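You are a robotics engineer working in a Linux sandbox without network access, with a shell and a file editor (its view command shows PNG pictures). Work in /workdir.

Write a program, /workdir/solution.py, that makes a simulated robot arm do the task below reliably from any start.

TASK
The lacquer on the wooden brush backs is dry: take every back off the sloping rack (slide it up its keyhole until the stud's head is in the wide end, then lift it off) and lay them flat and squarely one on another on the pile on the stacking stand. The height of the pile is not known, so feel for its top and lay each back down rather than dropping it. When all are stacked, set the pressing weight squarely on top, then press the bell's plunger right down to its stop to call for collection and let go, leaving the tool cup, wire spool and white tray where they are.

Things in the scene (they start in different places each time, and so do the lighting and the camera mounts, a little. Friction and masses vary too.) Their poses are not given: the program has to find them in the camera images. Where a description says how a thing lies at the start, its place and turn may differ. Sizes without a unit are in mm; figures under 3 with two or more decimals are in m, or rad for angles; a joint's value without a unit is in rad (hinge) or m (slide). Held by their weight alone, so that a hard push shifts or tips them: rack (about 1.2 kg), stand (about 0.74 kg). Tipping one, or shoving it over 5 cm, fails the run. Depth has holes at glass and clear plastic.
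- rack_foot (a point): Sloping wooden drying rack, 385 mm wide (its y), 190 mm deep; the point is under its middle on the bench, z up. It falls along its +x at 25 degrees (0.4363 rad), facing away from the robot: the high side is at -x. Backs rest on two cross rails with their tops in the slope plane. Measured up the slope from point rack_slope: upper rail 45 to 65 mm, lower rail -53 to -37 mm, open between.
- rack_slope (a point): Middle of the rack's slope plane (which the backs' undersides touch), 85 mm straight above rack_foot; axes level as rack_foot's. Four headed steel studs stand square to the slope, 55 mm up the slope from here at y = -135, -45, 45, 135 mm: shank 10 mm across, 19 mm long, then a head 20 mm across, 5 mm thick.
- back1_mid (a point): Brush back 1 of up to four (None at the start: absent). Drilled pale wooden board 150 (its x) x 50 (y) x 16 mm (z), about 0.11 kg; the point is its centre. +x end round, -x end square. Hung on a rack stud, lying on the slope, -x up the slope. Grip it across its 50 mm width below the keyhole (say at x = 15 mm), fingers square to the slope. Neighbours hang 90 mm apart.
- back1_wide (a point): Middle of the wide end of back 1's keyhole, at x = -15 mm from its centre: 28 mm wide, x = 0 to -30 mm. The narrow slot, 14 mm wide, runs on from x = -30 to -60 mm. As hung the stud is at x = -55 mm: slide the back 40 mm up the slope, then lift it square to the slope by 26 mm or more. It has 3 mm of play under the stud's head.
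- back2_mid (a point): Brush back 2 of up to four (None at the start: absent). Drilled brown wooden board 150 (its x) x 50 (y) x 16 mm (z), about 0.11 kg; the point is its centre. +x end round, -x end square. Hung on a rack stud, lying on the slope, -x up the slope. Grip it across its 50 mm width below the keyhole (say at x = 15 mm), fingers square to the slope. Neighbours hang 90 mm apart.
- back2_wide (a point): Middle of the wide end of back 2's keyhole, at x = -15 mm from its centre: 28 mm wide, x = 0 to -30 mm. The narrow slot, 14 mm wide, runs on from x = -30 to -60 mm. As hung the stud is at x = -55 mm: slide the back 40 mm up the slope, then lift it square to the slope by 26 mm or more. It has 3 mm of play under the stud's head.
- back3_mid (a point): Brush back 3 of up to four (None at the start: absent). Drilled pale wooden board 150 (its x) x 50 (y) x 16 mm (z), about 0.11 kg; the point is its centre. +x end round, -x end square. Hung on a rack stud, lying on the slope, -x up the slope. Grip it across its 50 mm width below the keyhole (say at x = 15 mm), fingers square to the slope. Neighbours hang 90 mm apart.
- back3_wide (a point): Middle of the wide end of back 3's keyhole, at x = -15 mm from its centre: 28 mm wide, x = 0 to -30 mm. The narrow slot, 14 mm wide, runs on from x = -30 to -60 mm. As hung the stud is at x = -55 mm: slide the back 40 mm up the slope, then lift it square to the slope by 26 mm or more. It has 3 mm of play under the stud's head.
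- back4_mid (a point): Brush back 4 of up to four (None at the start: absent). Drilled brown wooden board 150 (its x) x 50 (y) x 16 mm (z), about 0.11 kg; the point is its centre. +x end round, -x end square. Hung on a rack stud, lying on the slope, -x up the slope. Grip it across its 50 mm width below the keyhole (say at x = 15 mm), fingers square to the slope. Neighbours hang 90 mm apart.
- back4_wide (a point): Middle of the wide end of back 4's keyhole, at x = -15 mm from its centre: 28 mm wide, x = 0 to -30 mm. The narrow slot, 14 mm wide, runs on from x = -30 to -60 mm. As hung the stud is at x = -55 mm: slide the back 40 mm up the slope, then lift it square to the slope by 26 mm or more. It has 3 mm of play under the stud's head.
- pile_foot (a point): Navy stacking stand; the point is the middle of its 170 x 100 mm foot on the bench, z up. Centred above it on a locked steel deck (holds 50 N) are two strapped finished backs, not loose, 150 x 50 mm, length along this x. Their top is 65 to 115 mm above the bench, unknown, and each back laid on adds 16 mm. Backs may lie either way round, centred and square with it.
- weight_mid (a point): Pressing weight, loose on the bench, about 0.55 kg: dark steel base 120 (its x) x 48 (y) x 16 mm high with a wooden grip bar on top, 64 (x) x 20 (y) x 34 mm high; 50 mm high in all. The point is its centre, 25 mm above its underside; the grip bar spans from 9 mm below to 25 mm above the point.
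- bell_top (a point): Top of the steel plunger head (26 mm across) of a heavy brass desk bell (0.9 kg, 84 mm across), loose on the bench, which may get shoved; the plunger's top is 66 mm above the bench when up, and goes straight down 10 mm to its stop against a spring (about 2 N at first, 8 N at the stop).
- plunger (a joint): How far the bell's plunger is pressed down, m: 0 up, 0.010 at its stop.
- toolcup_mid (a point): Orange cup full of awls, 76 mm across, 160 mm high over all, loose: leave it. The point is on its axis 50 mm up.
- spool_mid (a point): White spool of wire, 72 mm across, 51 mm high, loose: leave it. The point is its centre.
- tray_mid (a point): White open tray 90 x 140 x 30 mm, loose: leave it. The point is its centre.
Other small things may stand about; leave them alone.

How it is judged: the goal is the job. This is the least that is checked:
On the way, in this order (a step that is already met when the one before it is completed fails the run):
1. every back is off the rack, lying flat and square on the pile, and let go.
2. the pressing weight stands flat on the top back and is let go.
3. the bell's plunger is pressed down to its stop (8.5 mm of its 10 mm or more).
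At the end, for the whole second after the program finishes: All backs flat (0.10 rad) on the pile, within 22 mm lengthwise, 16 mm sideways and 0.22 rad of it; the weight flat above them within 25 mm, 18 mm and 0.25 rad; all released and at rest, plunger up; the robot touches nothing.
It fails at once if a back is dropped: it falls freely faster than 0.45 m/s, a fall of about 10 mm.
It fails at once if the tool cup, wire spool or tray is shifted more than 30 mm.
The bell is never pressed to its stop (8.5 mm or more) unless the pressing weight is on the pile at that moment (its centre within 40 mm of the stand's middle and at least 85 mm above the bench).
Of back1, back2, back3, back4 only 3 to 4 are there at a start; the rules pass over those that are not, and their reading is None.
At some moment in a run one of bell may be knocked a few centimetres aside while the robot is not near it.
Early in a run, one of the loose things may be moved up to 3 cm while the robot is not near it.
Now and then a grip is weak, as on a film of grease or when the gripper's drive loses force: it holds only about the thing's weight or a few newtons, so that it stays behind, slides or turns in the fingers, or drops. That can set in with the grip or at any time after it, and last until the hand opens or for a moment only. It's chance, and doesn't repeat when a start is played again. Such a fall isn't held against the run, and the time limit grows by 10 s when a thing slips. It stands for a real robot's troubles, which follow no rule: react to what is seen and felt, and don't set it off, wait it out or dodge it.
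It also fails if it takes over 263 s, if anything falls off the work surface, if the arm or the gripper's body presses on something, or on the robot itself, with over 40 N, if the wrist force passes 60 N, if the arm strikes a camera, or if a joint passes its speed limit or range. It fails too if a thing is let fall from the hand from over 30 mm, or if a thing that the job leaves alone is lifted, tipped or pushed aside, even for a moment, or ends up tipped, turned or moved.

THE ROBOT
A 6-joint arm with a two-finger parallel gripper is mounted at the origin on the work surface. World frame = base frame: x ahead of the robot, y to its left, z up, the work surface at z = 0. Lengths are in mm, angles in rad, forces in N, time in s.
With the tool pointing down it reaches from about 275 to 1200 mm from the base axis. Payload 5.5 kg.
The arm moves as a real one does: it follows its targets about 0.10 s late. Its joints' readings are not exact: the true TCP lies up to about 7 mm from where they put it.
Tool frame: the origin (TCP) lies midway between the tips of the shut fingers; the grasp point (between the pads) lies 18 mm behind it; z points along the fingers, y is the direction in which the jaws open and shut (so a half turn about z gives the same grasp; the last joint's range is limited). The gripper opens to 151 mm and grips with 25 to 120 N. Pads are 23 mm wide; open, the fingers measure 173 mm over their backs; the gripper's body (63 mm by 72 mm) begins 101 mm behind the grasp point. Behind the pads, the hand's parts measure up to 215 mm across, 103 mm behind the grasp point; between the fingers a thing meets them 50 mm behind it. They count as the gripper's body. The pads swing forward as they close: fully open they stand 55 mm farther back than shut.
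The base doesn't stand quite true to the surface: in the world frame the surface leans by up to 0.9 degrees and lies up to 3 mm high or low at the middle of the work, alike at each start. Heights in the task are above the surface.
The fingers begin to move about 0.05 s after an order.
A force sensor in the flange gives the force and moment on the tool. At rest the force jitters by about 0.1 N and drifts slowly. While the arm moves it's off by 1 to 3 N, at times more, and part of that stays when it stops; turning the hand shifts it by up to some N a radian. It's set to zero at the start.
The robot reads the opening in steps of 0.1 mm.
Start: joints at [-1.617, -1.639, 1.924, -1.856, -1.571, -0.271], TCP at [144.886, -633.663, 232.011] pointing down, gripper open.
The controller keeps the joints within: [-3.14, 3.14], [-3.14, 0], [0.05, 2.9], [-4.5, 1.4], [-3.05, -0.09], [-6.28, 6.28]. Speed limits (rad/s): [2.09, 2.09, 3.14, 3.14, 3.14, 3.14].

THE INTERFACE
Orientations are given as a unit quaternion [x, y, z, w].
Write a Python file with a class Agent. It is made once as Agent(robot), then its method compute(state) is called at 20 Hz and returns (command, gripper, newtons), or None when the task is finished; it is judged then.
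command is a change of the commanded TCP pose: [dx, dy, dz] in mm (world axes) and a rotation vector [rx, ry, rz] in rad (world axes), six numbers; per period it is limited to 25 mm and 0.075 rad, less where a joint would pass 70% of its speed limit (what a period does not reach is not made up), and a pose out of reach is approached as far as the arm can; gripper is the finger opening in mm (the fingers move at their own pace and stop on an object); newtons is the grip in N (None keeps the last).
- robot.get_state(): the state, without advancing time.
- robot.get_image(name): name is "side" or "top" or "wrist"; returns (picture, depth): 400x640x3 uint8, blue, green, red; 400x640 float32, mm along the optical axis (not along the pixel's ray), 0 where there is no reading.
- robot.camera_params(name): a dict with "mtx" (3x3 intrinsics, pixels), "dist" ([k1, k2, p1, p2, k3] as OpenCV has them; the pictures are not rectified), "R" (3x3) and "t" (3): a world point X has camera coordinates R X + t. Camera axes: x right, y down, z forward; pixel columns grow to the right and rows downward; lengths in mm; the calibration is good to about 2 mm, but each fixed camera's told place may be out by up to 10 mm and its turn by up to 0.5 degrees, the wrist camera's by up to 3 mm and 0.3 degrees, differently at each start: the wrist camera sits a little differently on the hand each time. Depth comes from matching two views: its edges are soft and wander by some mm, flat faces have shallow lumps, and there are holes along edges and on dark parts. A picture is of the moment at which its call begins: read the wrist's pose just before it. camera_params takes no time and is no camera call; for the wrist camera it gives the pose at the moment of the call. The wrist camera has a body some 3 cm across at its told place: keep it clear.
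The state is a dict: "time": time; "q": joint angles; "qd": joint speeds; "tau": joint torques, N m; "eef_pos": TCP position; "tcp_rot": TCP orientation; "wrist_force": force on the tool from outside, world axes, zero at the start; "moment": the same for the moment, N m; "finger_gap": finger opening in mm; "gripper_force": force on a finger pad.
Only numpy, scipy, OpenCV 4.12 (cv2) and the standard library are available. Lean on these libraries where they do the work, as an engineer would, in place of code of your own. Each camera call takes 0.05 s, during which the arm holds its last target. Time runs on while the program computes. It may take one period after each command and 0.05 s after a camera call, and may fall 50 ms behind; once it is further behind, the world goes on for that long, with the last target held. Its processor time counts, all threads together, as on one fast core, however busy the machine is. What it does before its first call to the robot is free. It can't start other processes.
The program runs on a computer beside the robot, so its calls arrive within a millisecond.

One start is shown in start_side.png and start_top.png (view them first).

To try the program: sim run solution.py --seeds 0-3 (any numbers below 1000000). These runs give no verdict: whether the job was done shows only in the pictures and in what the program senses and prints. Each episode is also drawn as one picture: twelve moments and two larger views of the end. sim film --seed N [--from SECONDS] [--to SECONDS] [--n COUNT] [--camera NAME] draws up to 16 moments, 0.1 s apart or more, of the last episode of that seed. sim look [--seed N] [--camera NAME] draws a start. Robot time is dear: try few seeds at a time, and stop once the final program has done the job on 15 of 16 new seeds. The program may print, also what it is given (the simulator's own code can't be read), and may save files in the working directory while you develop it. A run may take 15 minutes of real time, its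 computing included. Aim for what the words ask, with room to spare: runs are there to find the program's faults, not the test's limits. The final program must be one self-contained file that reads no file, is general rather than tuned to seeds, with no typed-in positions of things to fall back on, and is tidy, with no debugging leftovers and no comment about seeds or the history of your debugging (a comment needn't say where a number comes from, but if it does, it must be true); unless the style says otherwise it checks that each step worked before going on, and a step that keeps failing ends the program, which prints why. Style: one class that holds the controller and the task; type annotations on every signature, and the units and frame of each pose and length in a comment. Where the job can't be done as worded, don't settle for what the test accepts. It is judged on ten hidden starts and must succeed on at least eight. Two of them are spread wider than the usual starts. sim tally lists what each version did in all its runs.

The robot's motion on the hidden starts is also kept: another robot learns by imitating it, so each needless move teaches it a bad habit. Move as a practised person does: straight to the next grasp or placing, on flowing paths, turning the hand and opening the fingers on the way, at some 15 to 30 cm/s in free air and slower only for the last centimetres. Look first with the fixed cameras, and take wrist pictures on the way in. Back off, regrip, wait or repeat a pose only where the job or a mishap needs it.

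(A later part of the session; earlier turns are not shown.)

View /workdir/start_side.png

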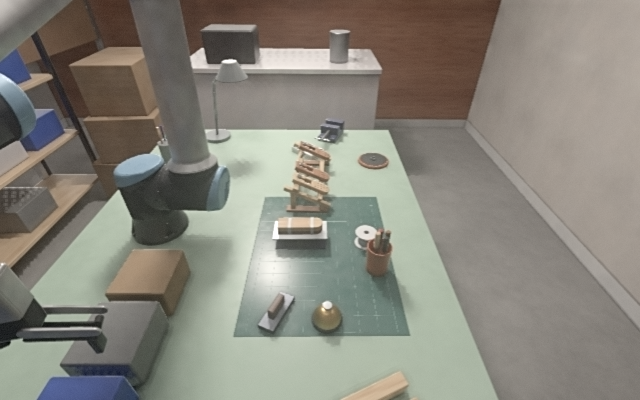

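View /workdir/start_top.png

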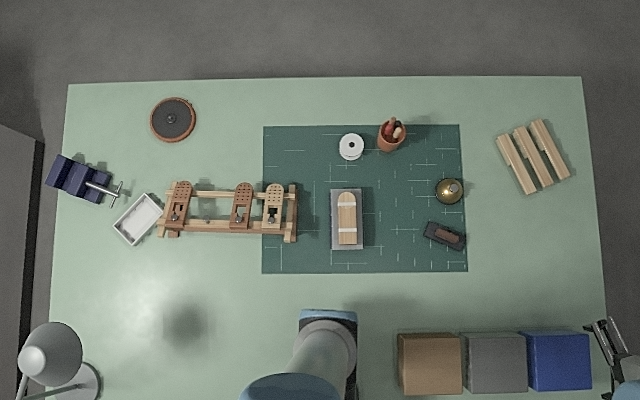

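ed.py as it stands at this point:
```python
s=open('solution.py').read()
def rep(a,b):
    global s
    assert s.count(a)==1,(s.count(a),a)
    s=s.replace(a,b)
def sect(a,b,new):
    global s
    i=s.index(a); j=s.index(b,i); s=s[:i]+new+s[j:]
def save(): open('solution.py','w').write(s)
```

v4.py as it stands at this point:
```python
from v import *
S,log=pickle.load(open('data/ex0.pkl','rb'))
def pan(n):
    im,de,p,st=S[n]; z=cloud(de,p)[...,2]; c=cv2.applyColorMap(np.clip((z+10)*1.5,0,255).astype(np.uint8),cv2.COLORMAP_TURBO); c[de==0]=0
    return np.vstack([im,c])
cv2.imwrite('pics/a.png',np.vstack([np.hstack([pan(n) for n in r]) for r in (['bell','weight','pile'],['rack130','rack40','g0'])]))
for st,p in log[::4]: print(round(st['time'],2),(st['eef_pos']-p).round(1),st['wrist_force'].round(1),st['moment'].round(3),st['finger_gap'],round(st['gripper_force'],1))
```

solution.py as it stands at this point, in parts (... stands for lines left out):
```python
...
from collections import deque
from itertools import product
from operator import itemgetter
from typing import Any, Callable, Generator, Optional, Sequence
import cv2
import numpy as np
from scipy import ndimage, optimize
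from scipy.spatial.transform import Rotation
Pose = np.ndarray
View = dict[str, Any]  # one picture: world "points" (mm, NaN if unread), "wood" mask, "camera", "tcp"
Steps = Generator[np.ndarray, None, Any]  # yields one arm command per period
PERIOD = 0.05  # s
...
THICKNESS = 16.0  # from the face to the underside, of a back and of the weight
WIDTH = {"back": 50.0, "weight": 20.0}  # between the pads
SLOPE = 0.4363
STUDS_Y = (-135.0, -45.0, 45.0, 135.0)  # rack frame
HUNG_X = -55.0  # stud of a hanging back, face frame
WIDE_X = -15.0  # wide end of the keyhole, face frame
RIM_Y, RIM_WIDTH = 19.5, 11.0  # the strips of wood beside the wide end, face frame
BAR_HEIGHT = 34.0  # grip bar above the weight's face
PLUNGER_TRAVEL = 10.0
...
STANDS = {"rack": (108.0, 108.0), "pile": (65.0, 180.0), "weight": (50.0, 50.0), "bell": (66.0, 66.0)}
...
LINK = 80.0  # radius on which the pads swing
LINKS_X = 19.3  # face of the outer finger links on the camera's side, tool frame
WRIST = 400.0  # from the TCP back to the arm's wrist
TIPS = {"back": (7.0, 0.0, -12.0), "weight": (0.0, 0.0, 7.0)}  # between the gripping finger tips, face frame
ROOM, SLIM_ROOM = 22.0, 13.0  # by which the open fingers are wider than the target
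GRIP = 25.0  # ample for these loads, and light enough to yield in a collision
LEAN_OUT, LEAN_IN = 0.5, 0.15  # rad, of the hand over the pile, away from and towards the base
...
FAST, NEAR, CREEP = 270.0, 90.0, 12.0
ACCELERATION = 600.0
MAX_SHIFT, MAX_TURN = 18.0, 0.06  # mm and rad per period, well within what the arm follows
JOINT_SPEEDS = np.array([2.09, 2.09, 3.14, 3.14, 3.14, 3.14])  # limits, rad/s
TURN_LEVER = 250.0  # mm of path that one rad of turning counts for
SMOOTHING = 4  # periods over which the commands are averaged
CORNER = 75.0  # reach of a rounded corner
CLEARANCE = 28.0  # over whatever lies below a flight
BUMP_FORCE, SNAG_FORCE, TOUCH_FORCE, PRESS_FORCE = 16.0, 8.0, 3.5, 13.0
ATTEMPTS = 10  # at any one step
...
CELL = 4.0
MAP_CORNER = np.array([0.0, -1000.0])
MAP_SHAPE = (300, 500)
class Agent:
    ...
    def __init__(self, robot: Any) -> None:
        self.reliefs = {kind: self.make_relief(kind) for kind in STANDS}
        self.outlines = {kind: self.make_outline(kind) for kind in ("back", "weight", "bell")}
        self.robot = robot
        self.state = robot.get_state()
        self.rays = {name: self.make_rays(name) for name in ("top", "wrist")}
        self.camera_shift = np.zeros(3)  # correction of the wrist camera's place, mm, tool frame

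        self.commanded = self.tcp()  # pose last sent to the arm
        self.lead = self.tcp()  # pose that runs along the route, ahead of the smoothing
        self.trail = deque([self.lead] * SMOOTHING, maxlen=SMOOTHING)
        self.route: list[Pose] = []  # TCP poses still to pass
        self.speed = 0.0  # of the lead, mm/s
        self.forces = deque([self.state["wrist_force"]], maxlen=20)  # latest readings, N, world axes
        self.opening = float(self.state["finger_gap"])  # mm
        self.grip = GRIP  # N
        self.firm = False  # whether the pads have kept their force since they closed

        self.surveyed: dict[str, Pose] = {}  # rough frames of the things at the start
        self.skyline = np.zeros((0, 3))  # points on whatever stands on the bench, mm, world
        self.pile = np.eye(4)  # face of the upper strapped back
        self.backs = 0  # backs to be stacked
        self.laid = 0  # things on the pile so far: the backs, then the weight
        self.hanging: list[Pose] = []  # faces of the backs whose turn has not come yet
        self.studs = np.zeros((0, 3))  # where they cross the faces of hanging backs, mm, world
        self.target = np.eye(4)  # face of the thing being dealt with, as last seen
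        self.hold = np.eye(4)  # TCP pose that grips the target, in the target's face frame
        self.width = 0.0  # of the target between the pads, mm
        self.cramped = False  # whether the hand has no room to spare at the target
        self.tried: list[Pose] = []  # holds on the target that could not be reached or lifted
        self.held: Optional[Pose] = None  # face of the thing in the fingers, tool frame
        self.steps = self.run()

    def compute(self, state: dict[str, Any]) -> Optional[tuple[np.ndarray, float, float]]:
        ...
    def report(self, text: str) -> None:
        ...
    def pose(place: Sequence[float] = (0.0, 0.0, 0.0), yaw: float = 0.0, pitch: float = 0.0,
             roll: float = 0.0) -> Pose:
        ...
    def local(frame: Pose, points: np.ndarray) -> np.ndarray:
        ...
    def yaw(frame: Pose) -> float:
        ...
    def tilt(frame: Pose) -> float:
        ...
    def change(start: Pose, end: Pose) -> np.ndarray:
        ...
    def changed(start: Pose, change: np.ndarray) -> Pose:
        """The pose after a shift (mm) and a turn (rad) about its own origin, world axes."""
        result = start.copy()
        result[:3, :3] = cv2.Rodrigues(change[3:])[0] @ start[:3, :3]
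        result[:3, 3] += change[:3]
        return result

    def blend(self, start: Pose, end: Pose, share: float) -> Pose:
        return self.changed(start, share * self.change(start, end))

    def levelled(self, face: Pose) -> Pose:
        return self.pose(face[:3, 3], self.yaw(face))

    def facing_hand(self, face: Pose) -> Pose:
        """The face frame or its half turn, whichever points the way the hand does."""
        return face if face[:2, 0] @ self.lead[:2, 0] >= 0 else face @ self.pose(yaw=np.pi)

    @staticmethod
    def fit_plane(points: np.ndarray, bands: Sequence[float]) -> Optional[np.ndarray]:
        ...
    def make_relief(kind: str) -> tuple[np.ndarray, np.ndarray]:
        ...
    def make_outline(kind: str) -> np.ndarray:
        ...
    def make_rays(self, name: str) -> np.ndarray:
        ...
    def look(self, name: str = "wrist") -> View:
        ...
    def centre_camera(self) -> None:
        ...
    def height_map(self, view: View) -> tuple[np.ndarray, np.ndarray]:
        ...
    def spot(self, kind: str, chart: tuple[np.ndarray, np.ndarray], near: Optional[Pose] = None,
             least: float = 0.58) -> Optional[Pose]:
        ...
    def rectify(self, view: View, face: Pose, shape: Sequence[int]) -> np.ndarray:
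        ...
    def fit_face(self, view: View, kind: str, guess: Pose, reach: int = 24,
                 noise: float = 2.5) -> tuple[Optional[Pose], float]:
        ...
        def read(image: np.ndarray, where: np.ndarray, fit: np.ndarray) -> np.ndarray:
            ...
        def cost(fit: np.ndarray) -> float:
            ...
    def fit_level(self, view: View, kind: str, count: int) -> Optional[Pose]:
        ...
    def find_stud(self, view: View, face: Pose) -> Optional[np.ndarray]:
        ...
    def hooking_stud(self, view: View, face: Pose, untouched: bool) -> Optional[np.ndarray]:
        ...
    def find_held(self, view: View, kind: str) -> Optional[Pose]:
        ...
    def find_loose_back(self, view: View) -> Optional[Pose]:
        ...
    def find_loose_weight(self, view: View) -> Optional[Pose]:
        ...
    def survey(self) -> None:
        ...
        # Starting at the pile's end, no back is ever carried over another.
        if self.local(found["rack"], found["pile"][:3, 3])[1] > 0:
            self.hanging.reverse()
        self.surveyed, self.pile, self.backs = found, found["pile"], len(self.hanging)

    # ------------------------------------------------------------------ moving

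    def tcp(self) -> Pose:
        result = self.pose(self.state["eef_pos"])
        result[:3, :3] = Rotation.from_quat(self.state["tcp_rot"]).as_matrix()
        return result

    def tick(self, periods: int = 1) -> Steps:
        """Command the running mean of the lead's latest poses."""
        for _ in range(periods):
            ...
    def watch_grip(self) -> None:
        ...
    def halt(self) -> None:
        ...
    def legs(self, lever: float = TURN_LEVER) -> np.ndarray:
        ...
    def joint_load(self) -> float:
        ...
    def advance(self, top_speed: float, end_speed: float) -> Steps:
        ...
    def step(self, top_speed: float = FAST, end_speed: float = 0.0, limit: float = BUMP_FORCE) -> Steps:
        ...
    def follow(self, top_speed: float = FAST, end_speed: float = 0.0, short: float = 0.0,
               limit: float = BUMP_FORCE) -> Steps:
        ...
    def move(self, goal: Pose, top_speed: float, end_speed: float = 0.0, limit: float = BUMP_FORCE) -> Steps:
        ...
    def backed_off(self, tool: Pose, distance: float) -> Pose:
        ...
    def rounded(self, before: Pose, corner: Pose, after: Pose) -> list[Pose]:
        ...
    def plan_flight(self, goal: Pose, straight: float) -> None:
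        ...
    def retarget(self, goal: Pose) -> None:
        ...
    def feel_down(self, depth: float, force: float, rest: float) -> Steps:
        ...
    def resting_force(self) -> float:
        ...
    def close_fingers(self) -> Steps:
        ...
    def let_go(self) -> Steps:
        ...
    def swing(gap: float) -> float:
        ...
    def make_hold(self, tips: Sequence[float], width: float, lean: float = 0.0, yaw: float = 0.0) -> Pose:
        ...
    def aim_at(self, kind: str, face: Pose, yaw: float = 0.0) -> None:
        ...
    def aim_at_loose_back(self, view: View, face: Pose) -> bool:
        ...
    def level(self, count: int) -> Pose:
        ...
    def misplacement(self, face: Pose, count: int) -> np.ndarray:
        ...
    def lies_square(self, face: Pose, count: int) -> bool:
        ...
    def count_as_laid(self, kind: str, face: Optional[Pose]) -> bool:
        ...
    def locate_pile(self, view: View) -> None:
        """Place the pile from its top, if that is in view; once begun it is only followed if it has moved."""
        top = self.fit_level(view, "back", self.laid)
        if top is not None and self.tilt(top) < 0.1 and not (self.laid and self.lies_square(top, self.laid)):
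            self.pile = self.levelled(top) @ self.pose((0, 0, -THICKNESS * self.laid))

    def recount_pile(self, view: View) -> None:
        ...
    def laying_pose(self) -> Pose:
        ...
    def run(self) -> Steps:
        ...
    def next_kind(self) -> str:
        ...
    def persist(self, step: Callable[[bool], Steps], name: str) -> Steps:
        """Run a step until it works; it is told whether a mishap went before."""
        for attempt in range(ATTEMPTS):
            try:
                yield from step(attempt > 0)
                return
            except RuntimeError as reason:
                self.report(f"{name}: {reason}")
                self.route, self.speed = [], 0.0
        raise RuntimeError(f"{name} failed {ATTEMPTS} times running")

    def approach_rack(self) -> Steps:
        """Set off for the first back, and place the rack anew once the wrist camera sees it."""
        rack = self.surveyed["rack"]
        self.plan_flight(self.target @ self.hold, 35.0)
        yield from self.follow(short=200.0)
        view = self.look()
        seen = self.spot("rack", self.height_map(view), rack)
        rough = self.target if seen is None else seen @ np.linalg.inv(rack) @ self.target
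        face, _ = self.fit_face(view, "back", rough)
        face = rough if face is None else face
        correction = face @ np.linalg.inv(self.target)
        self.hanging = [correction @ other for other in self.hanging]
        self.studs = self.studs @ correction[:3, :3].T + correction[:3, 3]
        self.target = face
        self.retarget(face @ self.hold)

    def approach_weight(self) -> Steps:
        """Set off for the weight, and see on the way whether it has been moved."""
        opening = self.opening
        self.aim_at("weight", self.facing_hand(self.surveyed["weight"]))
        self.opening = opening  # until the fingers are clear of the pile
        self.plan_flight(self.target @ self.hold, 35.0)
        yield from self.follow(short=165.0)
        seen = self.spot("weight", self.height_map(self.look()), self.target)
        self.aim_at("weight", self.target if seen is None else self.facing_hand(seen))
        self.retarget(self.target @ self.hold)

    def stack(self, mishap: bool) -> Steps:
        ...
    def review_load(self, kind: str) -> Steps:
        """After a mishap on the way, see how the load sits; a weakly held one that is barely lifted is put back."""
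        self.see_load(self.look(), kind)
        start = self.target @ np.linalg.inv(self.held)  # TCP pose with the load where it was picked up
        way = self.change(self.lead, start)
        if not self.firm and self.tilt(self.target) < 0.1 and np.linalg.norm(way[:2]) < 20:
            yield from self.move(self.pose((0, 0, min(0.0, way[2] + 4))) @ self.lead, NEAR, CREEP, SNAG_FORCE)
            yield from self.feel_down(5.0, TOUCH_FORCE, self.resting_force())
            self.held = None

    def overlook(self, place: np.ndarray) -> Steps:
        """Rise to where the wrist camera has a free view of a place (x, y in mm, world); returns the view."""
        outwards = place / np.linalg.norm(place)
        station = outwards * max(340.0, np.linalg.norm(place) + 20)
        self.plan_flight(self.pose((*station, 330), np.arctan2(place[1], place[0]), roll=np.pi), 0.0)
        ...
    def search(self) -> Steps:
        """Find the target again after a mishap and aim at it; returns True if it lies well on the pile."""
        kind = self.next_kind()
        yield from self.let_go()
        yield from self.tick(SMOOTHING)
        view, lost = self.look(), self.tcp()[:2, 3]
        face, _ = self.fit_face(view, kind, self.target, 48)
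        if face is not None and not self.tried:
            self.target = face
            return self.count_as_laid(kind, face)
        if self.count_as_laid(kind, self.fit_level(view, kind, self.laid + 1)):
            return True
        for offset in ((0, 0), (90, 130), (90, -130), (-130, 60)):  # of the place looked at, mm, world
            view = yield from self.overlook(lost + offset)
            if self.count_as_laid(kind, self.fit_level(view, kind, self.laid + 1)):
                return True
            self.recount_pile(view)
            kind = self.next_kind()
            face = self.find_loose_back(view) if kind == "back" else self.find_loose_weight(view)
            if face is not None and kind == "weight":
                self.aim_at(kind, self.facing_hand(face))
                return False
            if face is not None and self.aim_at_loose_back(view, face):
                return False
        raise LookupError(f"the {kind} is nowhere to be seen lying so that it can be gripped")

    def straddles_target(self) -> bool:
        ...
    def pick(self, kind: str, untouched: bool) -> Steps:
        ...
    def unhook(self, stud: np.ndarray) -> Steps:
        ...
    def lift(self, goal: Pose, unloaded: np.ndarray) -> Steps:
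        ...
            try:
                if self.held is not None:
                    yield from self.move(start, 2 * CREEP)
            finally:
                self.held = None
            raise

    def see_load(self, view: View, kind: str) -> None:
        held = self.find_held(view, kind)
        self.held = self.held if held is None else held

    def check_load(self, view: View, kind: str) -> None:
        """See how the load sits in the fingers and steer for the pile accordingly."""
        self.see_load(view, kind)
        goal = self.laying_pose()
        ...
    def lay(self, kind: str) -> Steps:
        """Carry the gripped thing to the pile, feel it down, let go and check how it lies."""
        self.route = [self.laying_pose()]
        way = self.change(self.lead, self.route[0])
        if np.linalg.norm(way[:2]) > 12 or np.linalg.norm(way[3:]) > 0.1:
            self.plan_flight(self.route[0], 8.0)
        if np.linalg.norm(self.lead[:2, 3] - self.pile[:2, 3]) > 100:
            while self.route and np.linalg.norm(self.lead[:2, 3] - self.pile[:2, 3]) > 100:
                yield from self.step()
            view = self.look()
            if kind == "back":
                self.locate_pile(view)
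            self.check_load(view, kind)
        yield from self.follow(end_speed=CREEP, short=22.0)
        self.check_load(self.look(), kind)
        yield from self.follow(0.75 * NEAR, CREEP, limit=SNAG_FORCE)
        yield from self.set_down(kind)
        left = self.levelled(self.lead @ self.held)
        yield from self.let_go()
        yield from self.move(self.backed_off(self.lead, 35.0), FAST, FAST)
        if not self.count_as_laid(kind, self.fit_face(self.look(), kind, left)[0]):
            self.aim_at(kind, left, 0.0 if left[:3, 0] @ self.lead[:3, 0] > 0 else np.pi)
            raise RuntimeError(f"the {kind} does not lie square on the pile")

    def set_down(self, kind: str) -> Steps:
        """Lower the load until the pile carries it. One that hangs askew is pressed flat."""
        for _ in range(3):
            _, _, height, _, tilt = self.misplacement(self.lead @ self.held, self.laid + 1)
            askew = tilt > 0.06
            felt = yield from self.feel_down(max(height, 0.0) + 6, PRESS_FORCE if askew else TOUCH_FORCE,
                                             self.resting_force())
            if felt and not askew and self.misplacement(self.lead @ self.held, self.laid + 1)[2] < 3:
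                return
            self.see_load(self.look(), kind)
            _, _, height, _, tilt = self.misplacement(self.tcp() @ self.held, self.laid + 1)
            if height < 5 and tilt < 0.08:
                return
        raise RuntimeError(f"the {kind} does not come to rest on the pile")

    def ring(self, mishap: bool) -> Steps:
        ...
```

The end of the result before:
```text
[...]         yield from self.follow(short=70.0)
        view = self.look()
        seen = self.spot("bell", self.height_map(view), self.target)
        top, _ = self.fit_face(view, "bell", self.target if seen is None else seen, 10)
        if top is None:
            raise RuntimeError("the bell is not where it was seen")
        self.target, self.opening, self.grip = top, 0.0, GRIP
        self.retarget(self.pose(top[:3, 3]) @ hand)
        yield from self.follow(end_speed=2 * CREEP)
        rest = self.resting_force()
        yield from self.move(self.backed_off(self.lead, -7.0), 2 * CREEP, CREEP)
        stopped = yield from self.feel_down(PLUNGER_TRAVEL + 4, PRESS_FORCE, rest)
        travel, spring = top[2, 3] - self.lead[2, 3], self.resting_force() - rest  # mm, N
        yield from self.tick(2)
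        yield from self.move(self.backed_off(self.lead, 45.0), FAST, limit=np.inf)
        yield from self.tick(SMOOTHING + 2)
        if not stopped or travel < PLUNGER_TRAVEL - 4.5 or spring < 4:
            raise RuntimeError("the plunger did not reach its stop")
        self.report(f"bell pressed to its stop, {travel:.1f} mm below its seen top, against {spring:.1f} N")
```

```bash
cd /workdir; python3 - <<'E'
from ed import *
rep("        self.backs = 0  #","        self.pile_exact = False  # whether the wrist camera has placed it yet\n        self.backs = 0  #")
rep("-THICKNESS * self.laid))\n","-THICKNESS * self.laid))\n            self.pile_exact = True\n")
rep('"""Set off for the first back, and place the rack anew once the wrist camera sees it."""','"""Set off for the first back, and place the pile and the rack anew with the wrist camera on the way."""')
rep('''        seen = self.spot("rack", self''','''        self.locate_pile(view)
        seen = self.spot("rack", self''')
sect("        face = rough if face is None else face","    def approach_weight(",'''        self.place_rack(rough if face is None else face)
        self.retarget(self.target @ self.hold)

    def place_rack(self, face: Pose) -> None:
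        """Take a new sight of the hanging target's face, and move the studs and the other backs with it."""
        correction = face @ np.linalg.inv(self.target)
        self.hanging = [correction @ other for other in self.hanging]
        self.studs = self.studs @ correction[:3, :3].T + correction[:3, 3]
        self.target = face

''')
rep('''seen")
        self.target = face
        stud =''','''seen")
        if untouched and kind == "back":
            self.place_rack(face)
        self.target = face
        stud =''')
rep('''        yield from self.follow(end_speed=CREEP, short=22.0)
''','''        if not self.pile_exact:
            raise RuntimeError("the pile has not been in plain view")
        yield from self.follow(end_speed=CREEP, short=22.0)
''')
rep('''        self.see_load(self.look(), kind)
        start =''','''        self.see_load(self.look(), kind)
        self.firm = self.state["gripper_force"] > 0.85 * self.grip
        start =''')
rep('''self.resting_force())
            self.held = None
''','''self.resting_force())
            self.held = None
        elif not self.pile_exact:
            view = yield from self.overlook(self.pile[:2, 3] + (-40, 130))
            seen = self.spot("pile", self.height_map(view), self.pile)
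            self.pile = self.pile if seen is None else seen
            self.locate_pile(view)
''')
rep('''"""Run a step until it works; it is told whether a mishap went before."""''','''"""Run a step until it works; it is told whether a mishap (a RuntimeError) went before."""''')
rep('''    def see_load(self, view: View, kind: str) -> None:
''','''    def see_load(self, view: View, kind: str) -> None:
        """Update where the load sits in the fingers, if it can be made out."""
''')
rep('''    def tcp(self) -> Pose:
''','''    def tcp(self) -> Pose:
        """The measured TCP pose (mm, world)."""
''')
rep('''share: float) -> Pose:
''','''share: float) -> Pose:
        """The pose a share of the way from one pose to another."""
''')
rep('''    def levelled(self, face: Pose) -> Pose:
''','''    def levelled(self, face: Pose) -> Pose:
        """The face frame with its tilt taken out."""
''')
import ed; ed.s=ed.s.replace("seed","centre")
save()
E
sim run solution.py --seeds 100-103
cat > ends.py <<'E'
import sys,glob,cv2,numpy as np,os
o=[]
for s in sys.argv[1:]:
    f=max(glob.glob('pics/film_*_%s.png'%s),key=os.path.getmtime); im=cv2.imread(f)
    a=cv2.resize(im[780:1040,660:1130],None,fx=1.4,fy=1.4,interpolation=cv2.INTER_CUBIC); b=cv2.resize(im[510:655,985:1105],(301,364),interpolation=cv2.INTER_CUBIC)
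    t=np.hstack([a,b]); cv2.putText(t,s,(5,25),0,.8,(0,0,255),2); o.append(t)
if len(o)%2:o.append(o[0]*0)
cv2.imwrite('pics/a.png',np.vstack([np.hstack(o[i:i+2]) for i in range(0,len(o),2)]))
E
python3 ends.py 100 101 102 103
```

View /workdir/pics/a.png

```text
seed 100: ran (39.23 s, 0.17 s of it while the program computed)
  peaks (forces smoothed over 0.04 s; joint_speed as a share of its limit): {'wrist_N': 22.69, 'joint_speed': 0.32}
  printed:
      0.2 s: 4 backs hang on the rack
      8.4 s: back laid, off by +0.3 mm along, -0.1 mm across, +0.000 rad
     14.5 s: back laid, off by -0.2 mm along, -0.2 mm across, +0.003 rad
     21.3 s: back laid, off by -0.3 mm along, -0.0 mm across, -0.003 rad
     28.9 s: back laid, off by +0.1 mm along, -0.2 mm across, +0.003 rad
     33.6 s: weight laid, off by +0.5 mm along, -0.0 mm across, -0.002 rad
     37.9 s: bell pressed to its stop, 11.7 mm below its seen top, against 8.1 N
seed 101: ran (34.58 s, 0.17 s of it while the program computed)
  peaks (forces smoothed over 0.04 s; joint_speed as a share of its limit): {'wrist_N': 19.69, 'joint_speed': 0.38}
  printed:
      0.2 s: 3 backs hang on the rack
      9.0 s: back laid, off by +0.2 mm along, -0.1 mm across, -0.011 rad
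     16.0 s: back laid, off by -0.1 mm along, -0.2 mm across, -0.003 rad
     23.5 s: back laid, off by +0.4 mm along, -0.1 mm across, -0.002 rad
     29.3 s: weight laid, off by +0.2 mm along, -0.5 mm across, +0.002 rad
     33.3 s: bell pressed to its stop, 13.0 mm below its seen top, against 7.8 N
seed 102: ran (31.4 s, 0.15 s of it while the program computed)
  peaks (forces smoothed over 0.04 s; joint_speed as a share of its limit): {'wrist_N': 18.91, 'joint_speed': 0.25}
  printed:
      0.2 s: 3 backs hang on the rack
      8.1 s: back laid, off by -0.0 mm along, -0.2 mm across, -0.001 rad
     14.2 s: back laid, off by +0.1 mm along, -0.4 mm across, -0.006 rad
     20.8 s: back laid, off by -0.0 mm along, -0.3 mm across, -0.012 rad
     26.4 s: weight laid, off by -0.1 mm along, +0.1 mm across, +0.015 rad
     30.1 s: bell pressed to its stop, 8.8 mm below its seen top, against 7.6 N
seed 103: ran (32.32 s, 0.17 s of it while the program computed)
  peaks (forces smoothed over 0.04 s; joint_speed as a share of its limit): {'wrist_N': 17.6, 'joint_speed': 0.31}
  printed:
      0.2 s: 3 backs hang on the rack
      8.5 s: back laid, off by +0.3 mm along, -0.1 mm across, -0.002 rad
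     14.5 s: back laid, off by -0.1 mm along, -0.1 mm across, -0.007 rad
     21.1 s: back laid, off by -0.6 mm along, -0.1 mm across, -0.000 rad
     26.8 s: weight laid, off by +0.5 mm along, +0.3 mm across, -0.001 rad
     31.0 s: bell pressed to its stop, 11.2 mm below its seen top, against 7.8 N
seed 100 drawn, picture: /workdir/pics/film_34_100.png
seed 101 drawn, picture: /workdir/pics/film_34_101.png
seed 102 drawn, picture: /workdir/pics/film_34_102.png
seed 103 drawn, picture: /workdir/pics/film_34_103.png
4 run
```

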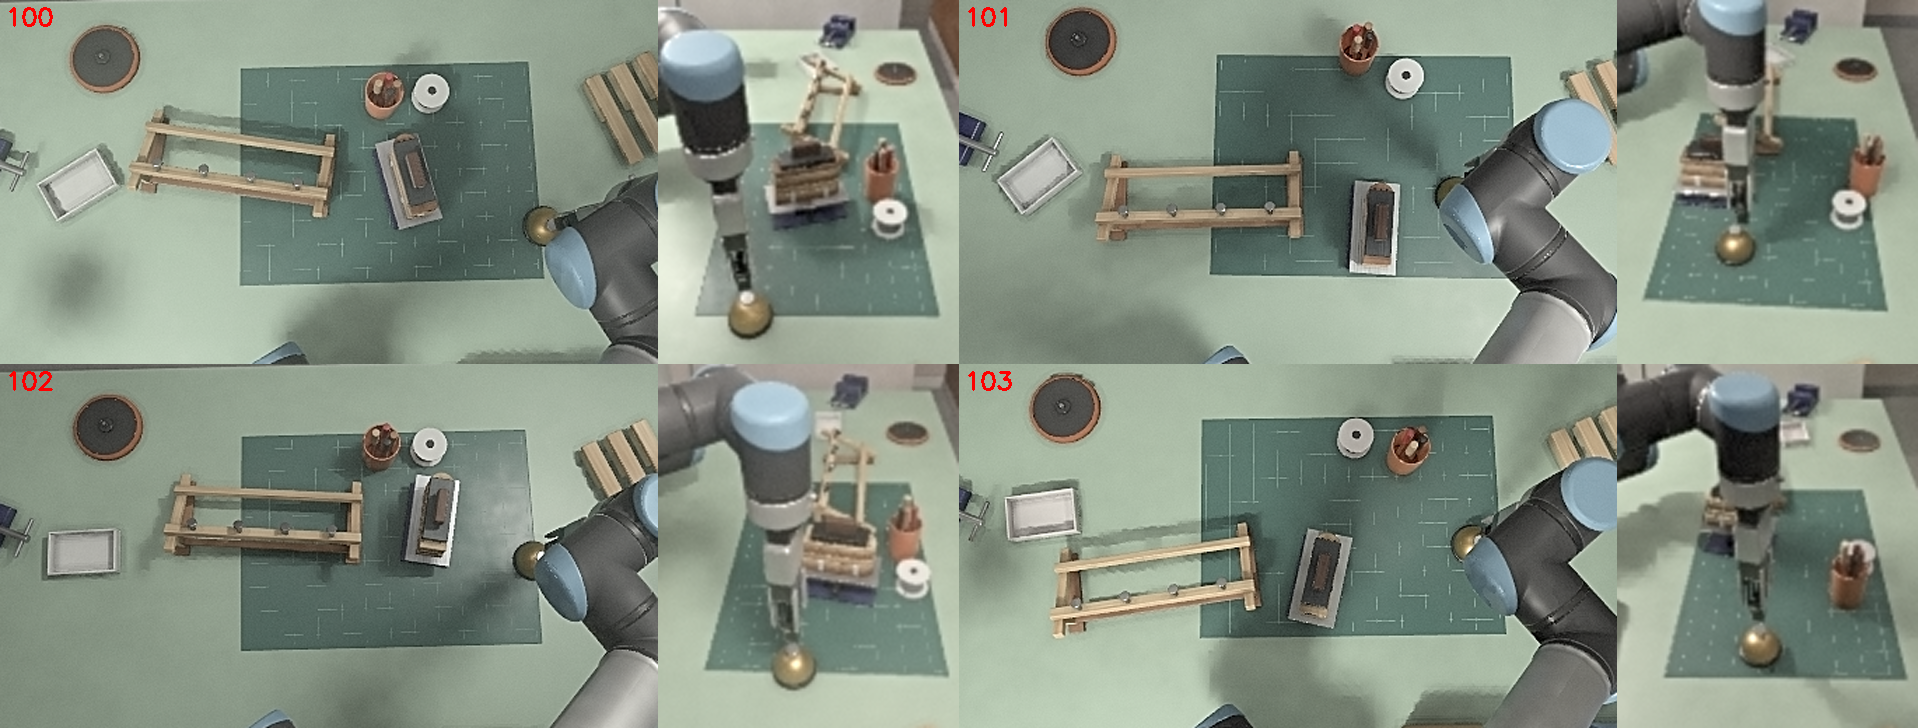

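```bash
cd /workdir; md5sum solution.py; sim run solution.py --seeds 104-109 | grep -v drawn; python3 ends.py 104 105 106 107 108 109
```

View /workdir/pics/a.png

```text
c88e3d1ddf241ffa7ae466e666225468  solution.py
seed 104: ran (35.18 s, 0.12 s of it while the program computed)
  peaks (forces smoothed over 0.04 s; joint_speed as a share of its limit): {'wrist_N': 23.93, 'joint_speed': 0.42}
  printed:
      0.2 s: 3 backs hang on the rack
      8.9 s: back laid, off by +0.6 mm along, -0.3 mm across, -0.009 rad
     14.7 s: stacking: the grip went weak
     15.8 s: back laid, off by +0.9 mm along, -0.5 mm across, -0.005 rad
     19.0 s: stacking: the grip went weak
     24.7 s: back laid, off by +0.2 mm along, +0.1 mm across, -0.016 rad
     29.7 s: weight laid, off by +0.6 mm along, -0.3 mm across, +0.020 rad
     33.9 s: bell pressed to its stop, 12.8 mm below its seen top, against 7.8 N
seed 105: ran (35.47 s, 0.12 s of it while the program computed)
  peaks (forces smoothed over 0.04 s; joint_speed as a share of its limit): {'wrist_N': 26.76, 'joint_speed': 0.27}
  printed:
      0.2 s: 3 backs hang on the rack
      8.1 s: back laid, off by +0.4 mm along, -0.3 mm across, -0.002 rad
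     15.0 s: back laid, off by +0.3 mm along, -0.3 mm across, -0.003 rad
     18.2 s: stacking: the grip went weak
     23.8 s: back laid, off by +0.3 mm along, +0.2 mm across, +0.002 rad
     29.9 s: weight laid, off by +0.6 mm along, +0.1 mm across, -0.004 rad
     34.2 s: bell pressed to its stop, 12.2 mm below its seen top, against 8.4 N
seed 106: ran (33.25 s, 0.15 s of it while the program computed)
  peaks (forces smoothed over 0.04 s; joint_speed as a share of its limit): {'wrist_N': 22.89, 'joint_speed': 0.3}
  printed:
      0.2 s: 3 backs hang on the rack
      8.7 s: back laid, off by +0.6 mm along, -0.1 mm across, -0.001 rad
     15.3 s: back laid, off by +0.1 mm along, -0.3 mm across, -0.006 rad
     22.5 s: back laid, off by +0.2 mm along, -0.1 mm across, -0.009 rad
     27.9 s: weight laid, off by +0.9 mm along, -0.7 mm across, +0.014 rad
     31.9 s: bell pressed to its stop, 13.9 mm below its seen top, against 8.7 N
seed 107: ran (31.85 s, 0.1 s of it while the program computed)
  peaks (forces smoothed over 0.04 s; joint_speed as a share of its limit): {'wrist_N': 21.12, 'joint_speed': 0.26}
  printed:
      0.1 s: 3 backs hang on the rack
      8.2 s: back laid, off by +0.2 mm along, -0.2 mm across, -0.003 rad
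     14.3 s: back laid, off by +0.0 mm along, -0.1 mm across, +0.002 rad
     21.9 s: back laid, off by +0.3 mm along, +0.1 mm across, -0.009 rad
     26.9 s: weight laid, off by +0.7 mm along, -0.5 mm across, +0.000 rad
     30.6 s: bell pressed to its stop, 10.3 mm below its seen top, against 8.2 N
seed 108: ran (31.65 s, 0.1 s of it while the program computed)
  peaks (forces smoothed over 0.04 s; joint_speed as a share of its limit): {'wrist_N': 17.4, 'joint_speed': 0.34}
  printed:
      0.1 s: 3 backs hang on the rack
      8.1 s: back laid, off by +0.7 mm along, -0.5 mm across, -0.006 rad
     14.4 s: back laid, off by +0.8 mm along, -0.4 mm across, -0.005 rad
     21.2 s: back laid, off by +0.2 mm along, -0.1 mm across, -0.011 rad
     26.6 s: weight laid, off by +0.0 mm along, -0.6 mm across, +0.000 rad
     30.4 s: bell pressed to its stop, 9.4 mm below its seen top, against 7.8 N
seed 109: ran (40.1 s, 0.2 s of it while the program computed)
  peaks (forces smoothed over 0.04 s; joint_speed as a share of its limit): {'wrist_N': 22.33, 'joint_speed': 0.36}
  printed:
      0.2 s: 4 backs hang on the rack
      8.1 s: back laid, off by +0.2 mm along, -0.5 mm across, -0.004 rad
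     14.3 s: back laid, off by +0.4 mm along, -0.4 mm across, -0.003 rad
     21.2 s: back laid, off by +0.2 mm along, +0.1 mm across, -0.001 rad
     28.8 s: back laid, off by +0.4 mm along, -0.6 mm across, -0.006 rad
     34.8 s: weight laid, off by +0.3 mm along, +0.2 mm across, -0.004 rad
     38.8 s: bell pressed to its stop, 12.2 mm below its seen top, against 8.0 N
6 run
```

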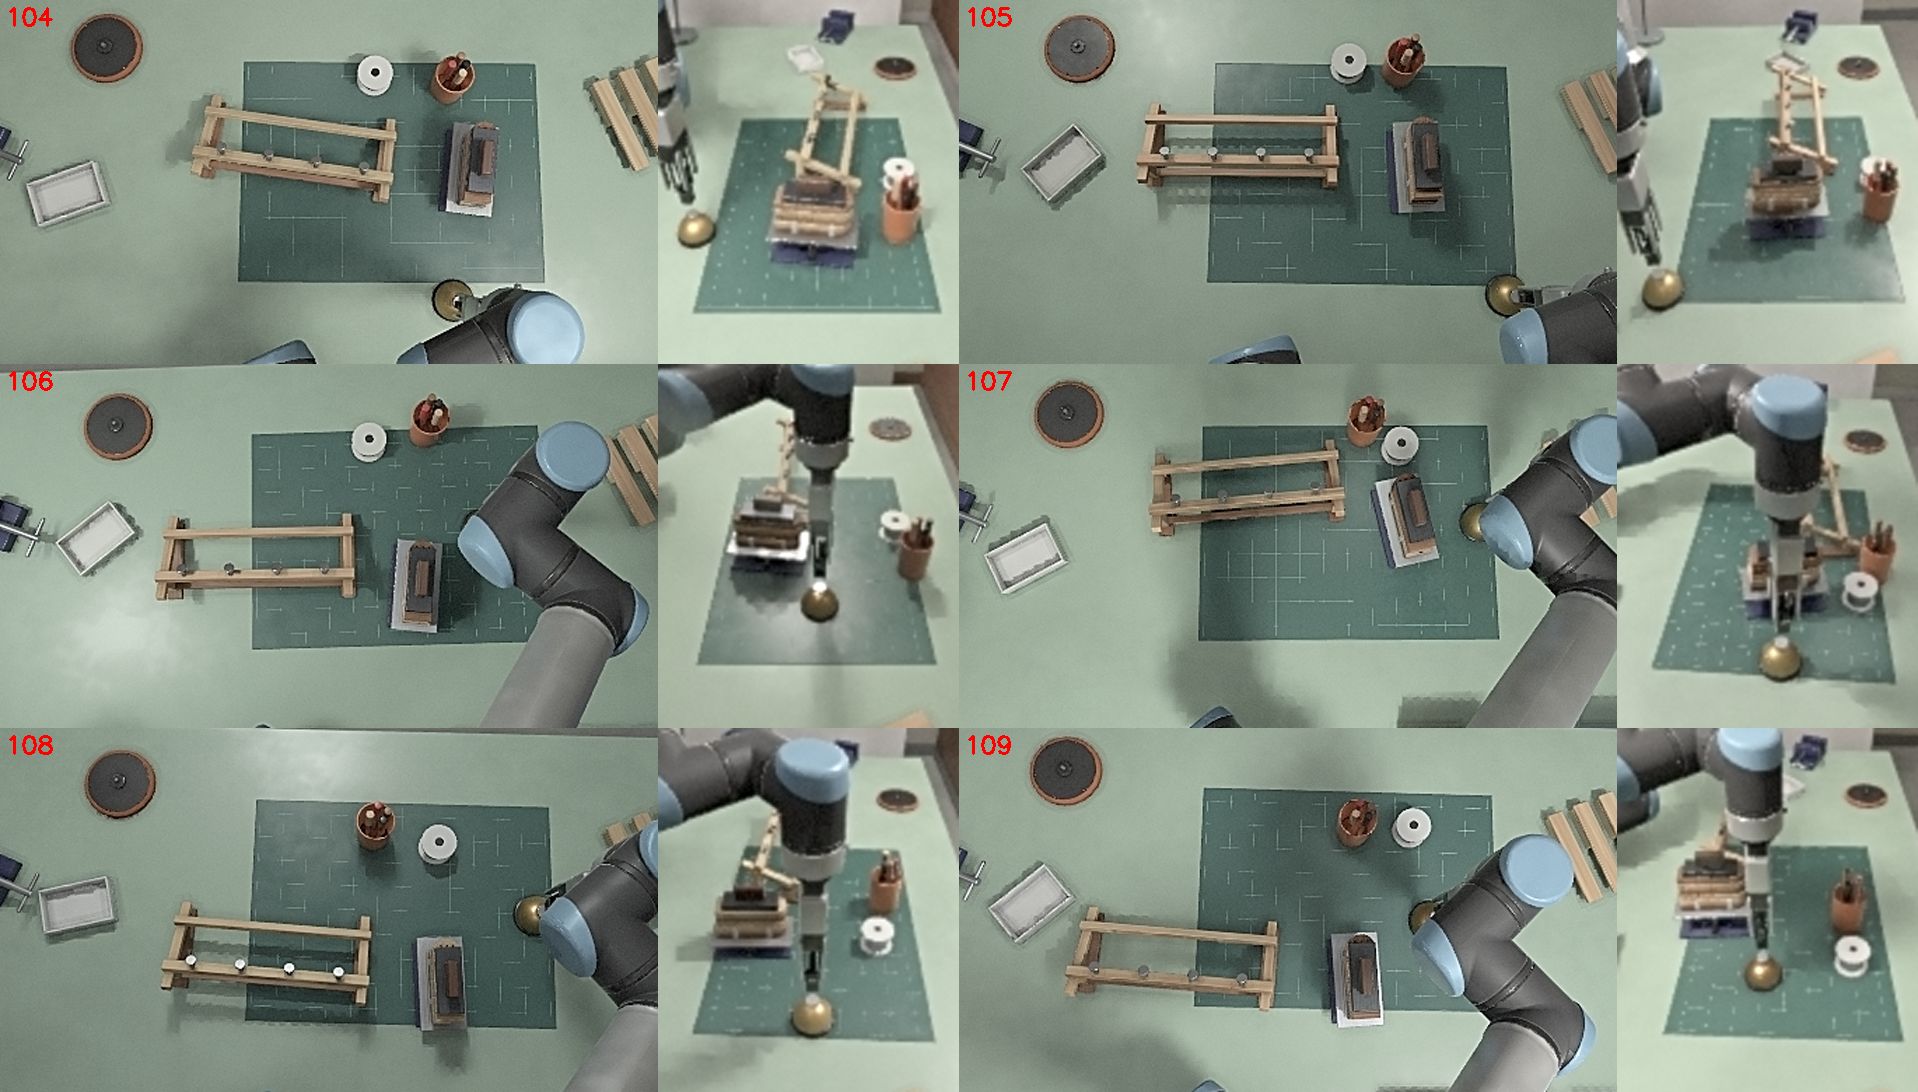

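```bash
cd /workdir; sim run solution.py --seeds 110-115 | grep -v drawn; python3 ends.py 110 111 112 113 114 115
```

View /workdir/pics/a.png

```text
seed 110: ran (40.14 s, 0.14 s of it while the program computed)
  peaks (forces smoothed over 0.04 s; joint_speed as a share of its limit): {'wrist_N': 20.54, 'joint_speed': 0.43}
  printed:
      0.2 s: 4 backs hang on the rack
      8.2 s: back laid, off by +0.0 mm along, -0.1 mm across, +0.000 rad
     14.5 s: back laid, off by +0.0 mm along, -0.6 mm across, -0.002 rad
     21.3 s: back laid, off by -0.2 mm along, -0.3 mm across, -0.008 rad
     28.7 s: back laid, off by -0.2 mm along, -0.4 mm across, -0.003 rad
     34.6 s: weight laid, off by +0.5 mm along, -0.1 mm across, +0.006 rad
     38.8 s: bell pressed to its stop, 11.9 mm below its seen top, against 8.1 N
seed 111: ran (38.71 s, 0.16 s of it while the program computed)
  peaks (forces smoothed over 0.04 s; joint_speed as a share of its limit): {'wrist_N': 22.22, 'joint_speed': 0.27}
  printed:
      0.2 s: 4 backs hang on the rack
      7.6 s: back laid, off by +0.4 mm along, -0.3 mm across, -0.008 rad
     13.6 s: back laid, off by +0.4 mm along, -0.1 mm across, -0.007 rad
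     20.3 s: back laid, off by +0.4 mm along, +0.0 mm across, -0.009 rad
     27.9 s: back laid, off by +0.3 mm along, +0.1 mm across, -0.008 rad
     33.4 s: weight laid, off by +0.5 mm along, -0.3 mm across, -0.003 rad
     37.4 s: bell pressed to its stop, 12.8 mm below its seen top, against 7.6 N
seed 112: ran (38.9 s, 0.15 s of it while the program computed)
  peaks (forces smoothed over 0.04 s; joint_speed as a share of its limit): {'wrist_N': 18.53, 'joint_speed': 0.41}
  printed:
      0.2 s: 4 backs hang on the rack
      8.2 s: back laid, off by +0.6 mm along, -0.2 mm across, -0.005 rad
     14.4 s: back laid, off by +0.6 mm along, -0.2 mm across, -0.008 rad
     21.1 s: back laid, off by +0.3 mm along, -0.1 mm across, -0.006 rad
     28.5 s: back laid, off by +0.7 mm along, -0.1 mm across, -0.008 rad
     33.5 s: weight laid, off by +1.2 mm along, -0.3 mm across, +0.008 rad
     37.6 s: bell pressed to its stop, 11.9 mm below its seen top, against 7.8 N
seed 113: ran (39.33 s, 0.18 s of it while the program computed)
  peaks (forces smoothed over 0.04 s; joint_speed as a share of its limit): {'wrist_N': 24.11, 'joint_speed': 0.31}
  printed:
      0.2 s: 4 backs hang on the rack
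      8.1 s: back laid, off by +0.1 mm along, -0.2 mm across, -0.007 rad
     13.9 s: back laid, off by +0.2 mm along, -0.3 mm across, -0.000 rad
     20.6 s: back laid, off by +0.0 mm along, +0.2 mm across, -0.011 rad
     27.9 s: back laid, off by -0.1 mm along, +0.3 mm across, -0.006 rad
     33.8 s: weight laid, off by +0.9 mm along, -0.2 mm across, +0.010 rad
     38.0 s: bell pressed to its stop, 12.2 mm below its seen top, against 7.9 N
seed 114: ran (30.98 s, 0.13 s of it while the program computed)
  peaks (forces smoothed over 0.04 s; joint_speed as a share of its limit): {'wrist_N': 24.06, 'joint_speed': 0.38}
  printed:
      0.2 s: 3 backs hang on the rack
      7.8 s: back laid, off by -0.1 mm along, -0.4 mm across, -0.002 rad
     14.0 s: back laid, off by +0.3 mm along, -0.5 mm across, -0.003 rad
     20.8 s: back laid, off by -0.1 mm along, +0.0 mm across, -0.013 rad
     26.1 s: weight laid, off by +0.5 mm along, -0.5 mm across, +0.002 rad
     29.7 s: bell pressed to its stop, 9.9 mm below its seen top, against 8.3 N
seed 115: ran (39.02 s, 0.22 s of it while the program computed)
  peaks (forces smoothed over 0.04 s; joint_speed as a share of its limit): {'wrist_N': 23.85, 'joint_speed': 0.43}
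  printed:
      0.3 s: 4 backs hang on the rack
      7.9 s: back laid, off by +0.1 mm along, -0.5 mm across, -0.003 rad
     14.2 s: back laid, off by -0.1 mm along, -0.5 mm across, +0.002 rad
     21.2 s: back laid, off by -0.3 mm along, -0.4 mm across, -0.005 rad
     28.8 s: back laid, off by -0.1 mm along, -0.3 mm across, -0.006 rad
     34.3 s: weight laid, off by +0.1 mm along, -0.0 mm across, -0.005 rad
     37.7 s: bell pressed to its stop, 8.1 mm below its seen top, against 8.1 N
6 run
```

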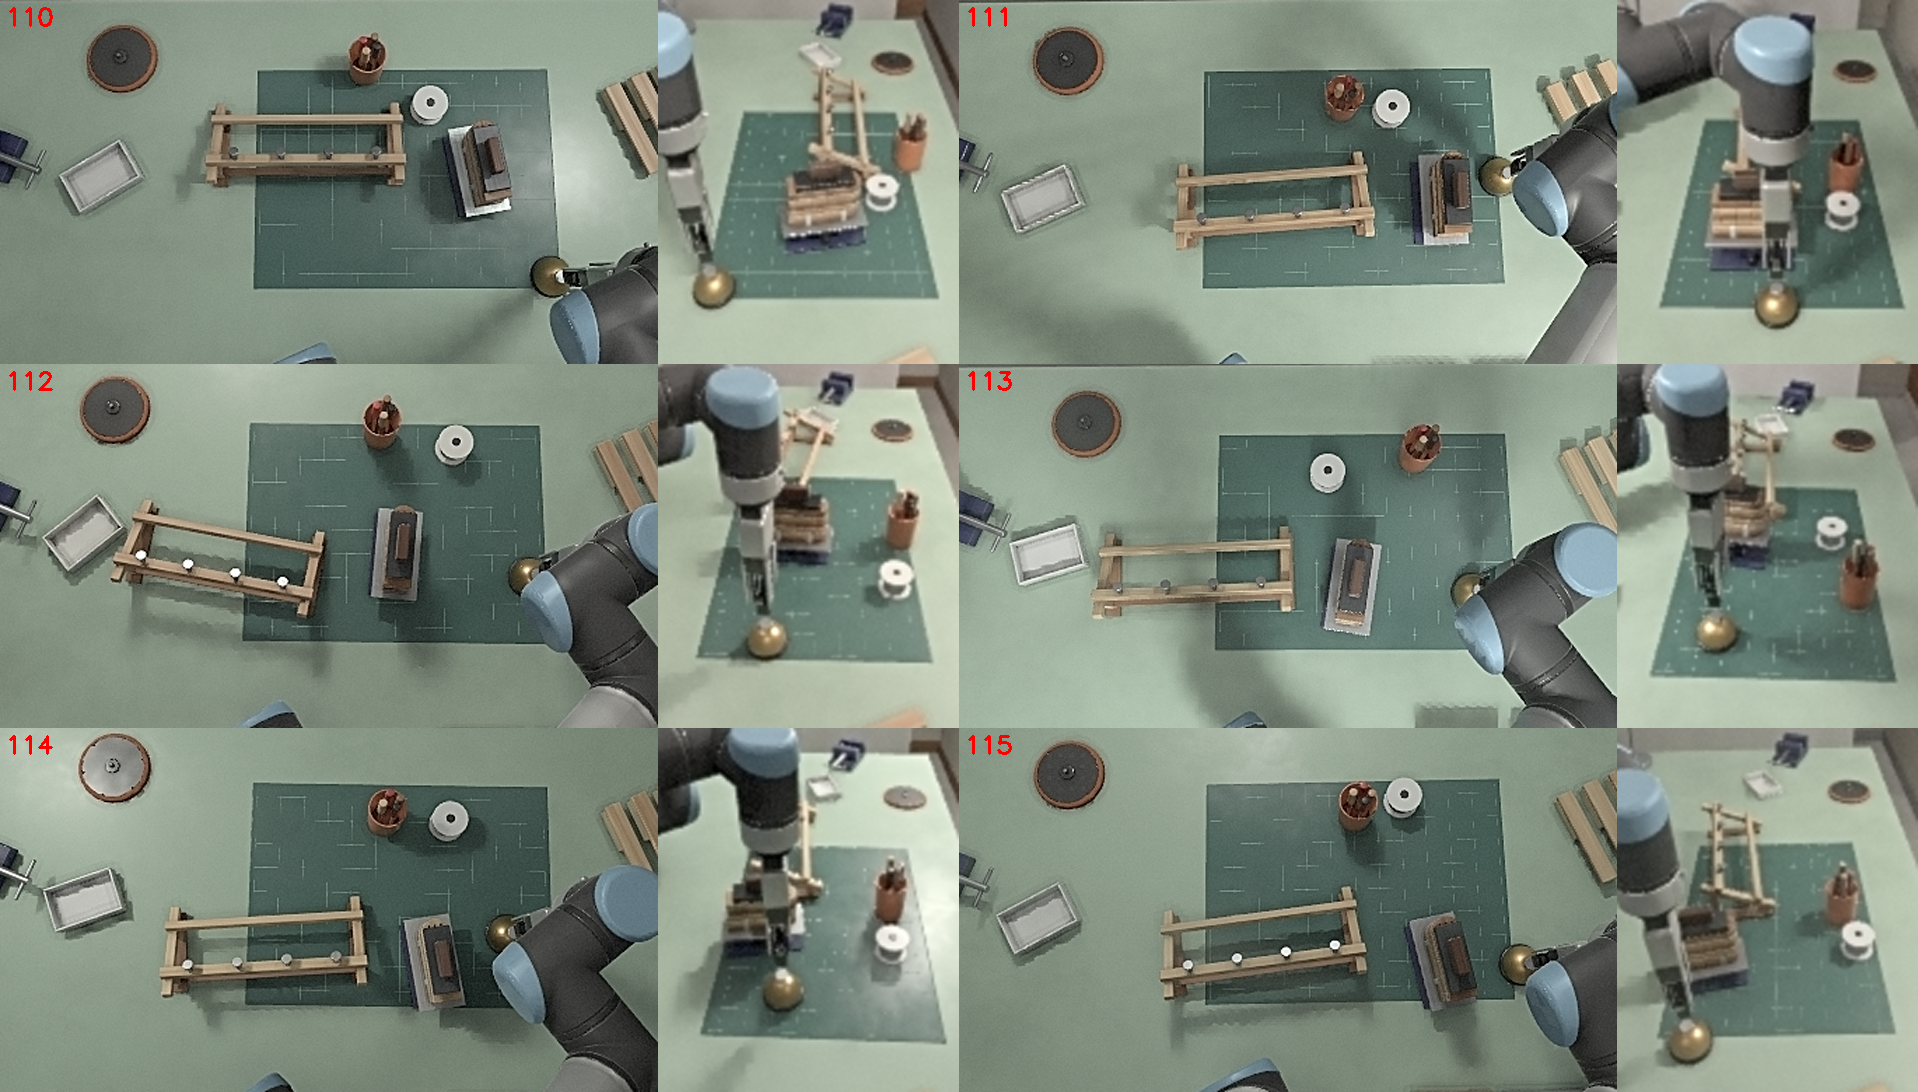

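```bash
cd /workdir; md5sum solution.py; python3 - <<'E'
import ast,re
s=open('solution.py').read();t=ast.parse(s)
print('classes',[n.name for n in ast.walk(t) if isinstance(n,ast.ClassDef)])
F=[n for n in ast.walk(t) if isinstance(n,ast.FunctionDef)]
print('unannotated',[f.name for f in F if f.returns is None or any(a.annotation is None and a.arg!='self' for a in f.args.args)])
print('unused',[n for n in [f.name for f in F]+re.findall(r'\b[A-Z_]{4,}\b',s) if len(re.findall(r'\b%s\b'%n,s))<2])
print(re.findall(r'seed|open\(|pickle|lambda',s))
E
mkdir -p dev; mv data grab.py explore.py v*.py off.py hooks.py inj.py sw.py lg.py sh.py ed.py ends.py dev.py dev/; rm -rf __pycache__; ls; sim tally | tail -25
```

```text
c88e3d1ddf241ffa7ae466e666225468  solution.py
classes ['Agent']
unannotated []
unused ['__init__', 'compute', 'INTER_NEAREST', 'TM_CCORR']
[]
dev
pics
solution.py
start_side.png
start_top.png
versions 1-2: 13 runs
version 3, dev.py: 1 runs, on seeds 0; peak wrist force 23 N, highest fall 0 mm, largest shift of a thing to be left alone 0 mm
version 4, dev.py: 3 runs, on seeds 1-3; peak wrist force 26 N, highest fall 0 mm, largest shift of a thing to be left alone 0 mm
version 5, dev.py: 1 runs, on seeds 3; peak wrist force 60 N, highest fall 95 mm, largest shift of a thing to be left alone 6 mm
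version 6, dev.py: 2 runs, on seeds 3-4; peak wrist force 0 N, highest fall 0 mm, largest shift of a thing to be left alone 0 mm
version 7, dev.py: 2 runs, on seeds 3-4; peak wrist force 62 N, highest fall 105 mm, largest shift of a thing to be left alone 8 mm
version 8, dev.py: 2 runs, on seeds 3-4; peak wrist force 56 N, highest fall 46 mm, largest shift of a thing to be left alone 244 mm
version 9, dev.py: 2 runs, on seeds 3-4; peak wrist force 24 N, highest fall 105 mm, largest shift of a thing to be left alone 9 mm
version 10, dev.py: 1 runs, on seeds 5; peak wrist force 31 N, highest fall 38 mm, largest shift of a thing to be left alone 0 mm
version 11, dev.py: 1 runs, on seeds 9; peak wrist force 62 N, highest fall 595 mm, largest shift of a thing to be left alone 904 mm
version 12, dev.py: 1 runs, on seeds 7; peak wrist force 62 N, highest fall 0 mm, largest shift of a thing to be left alone 0 mm
version 13, dev.py: 1 runs, on seeds 7; peak wrist force 22 N, highest fall 0 mm, largest shift of a thing to be left alone 0 mm
version 14, solution.py as it stands: 16 runs, on seeds 100-115; peak wrist force 27 N, highest fall 0 mm, largest shift of a thing to be left alone 0 mm
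```

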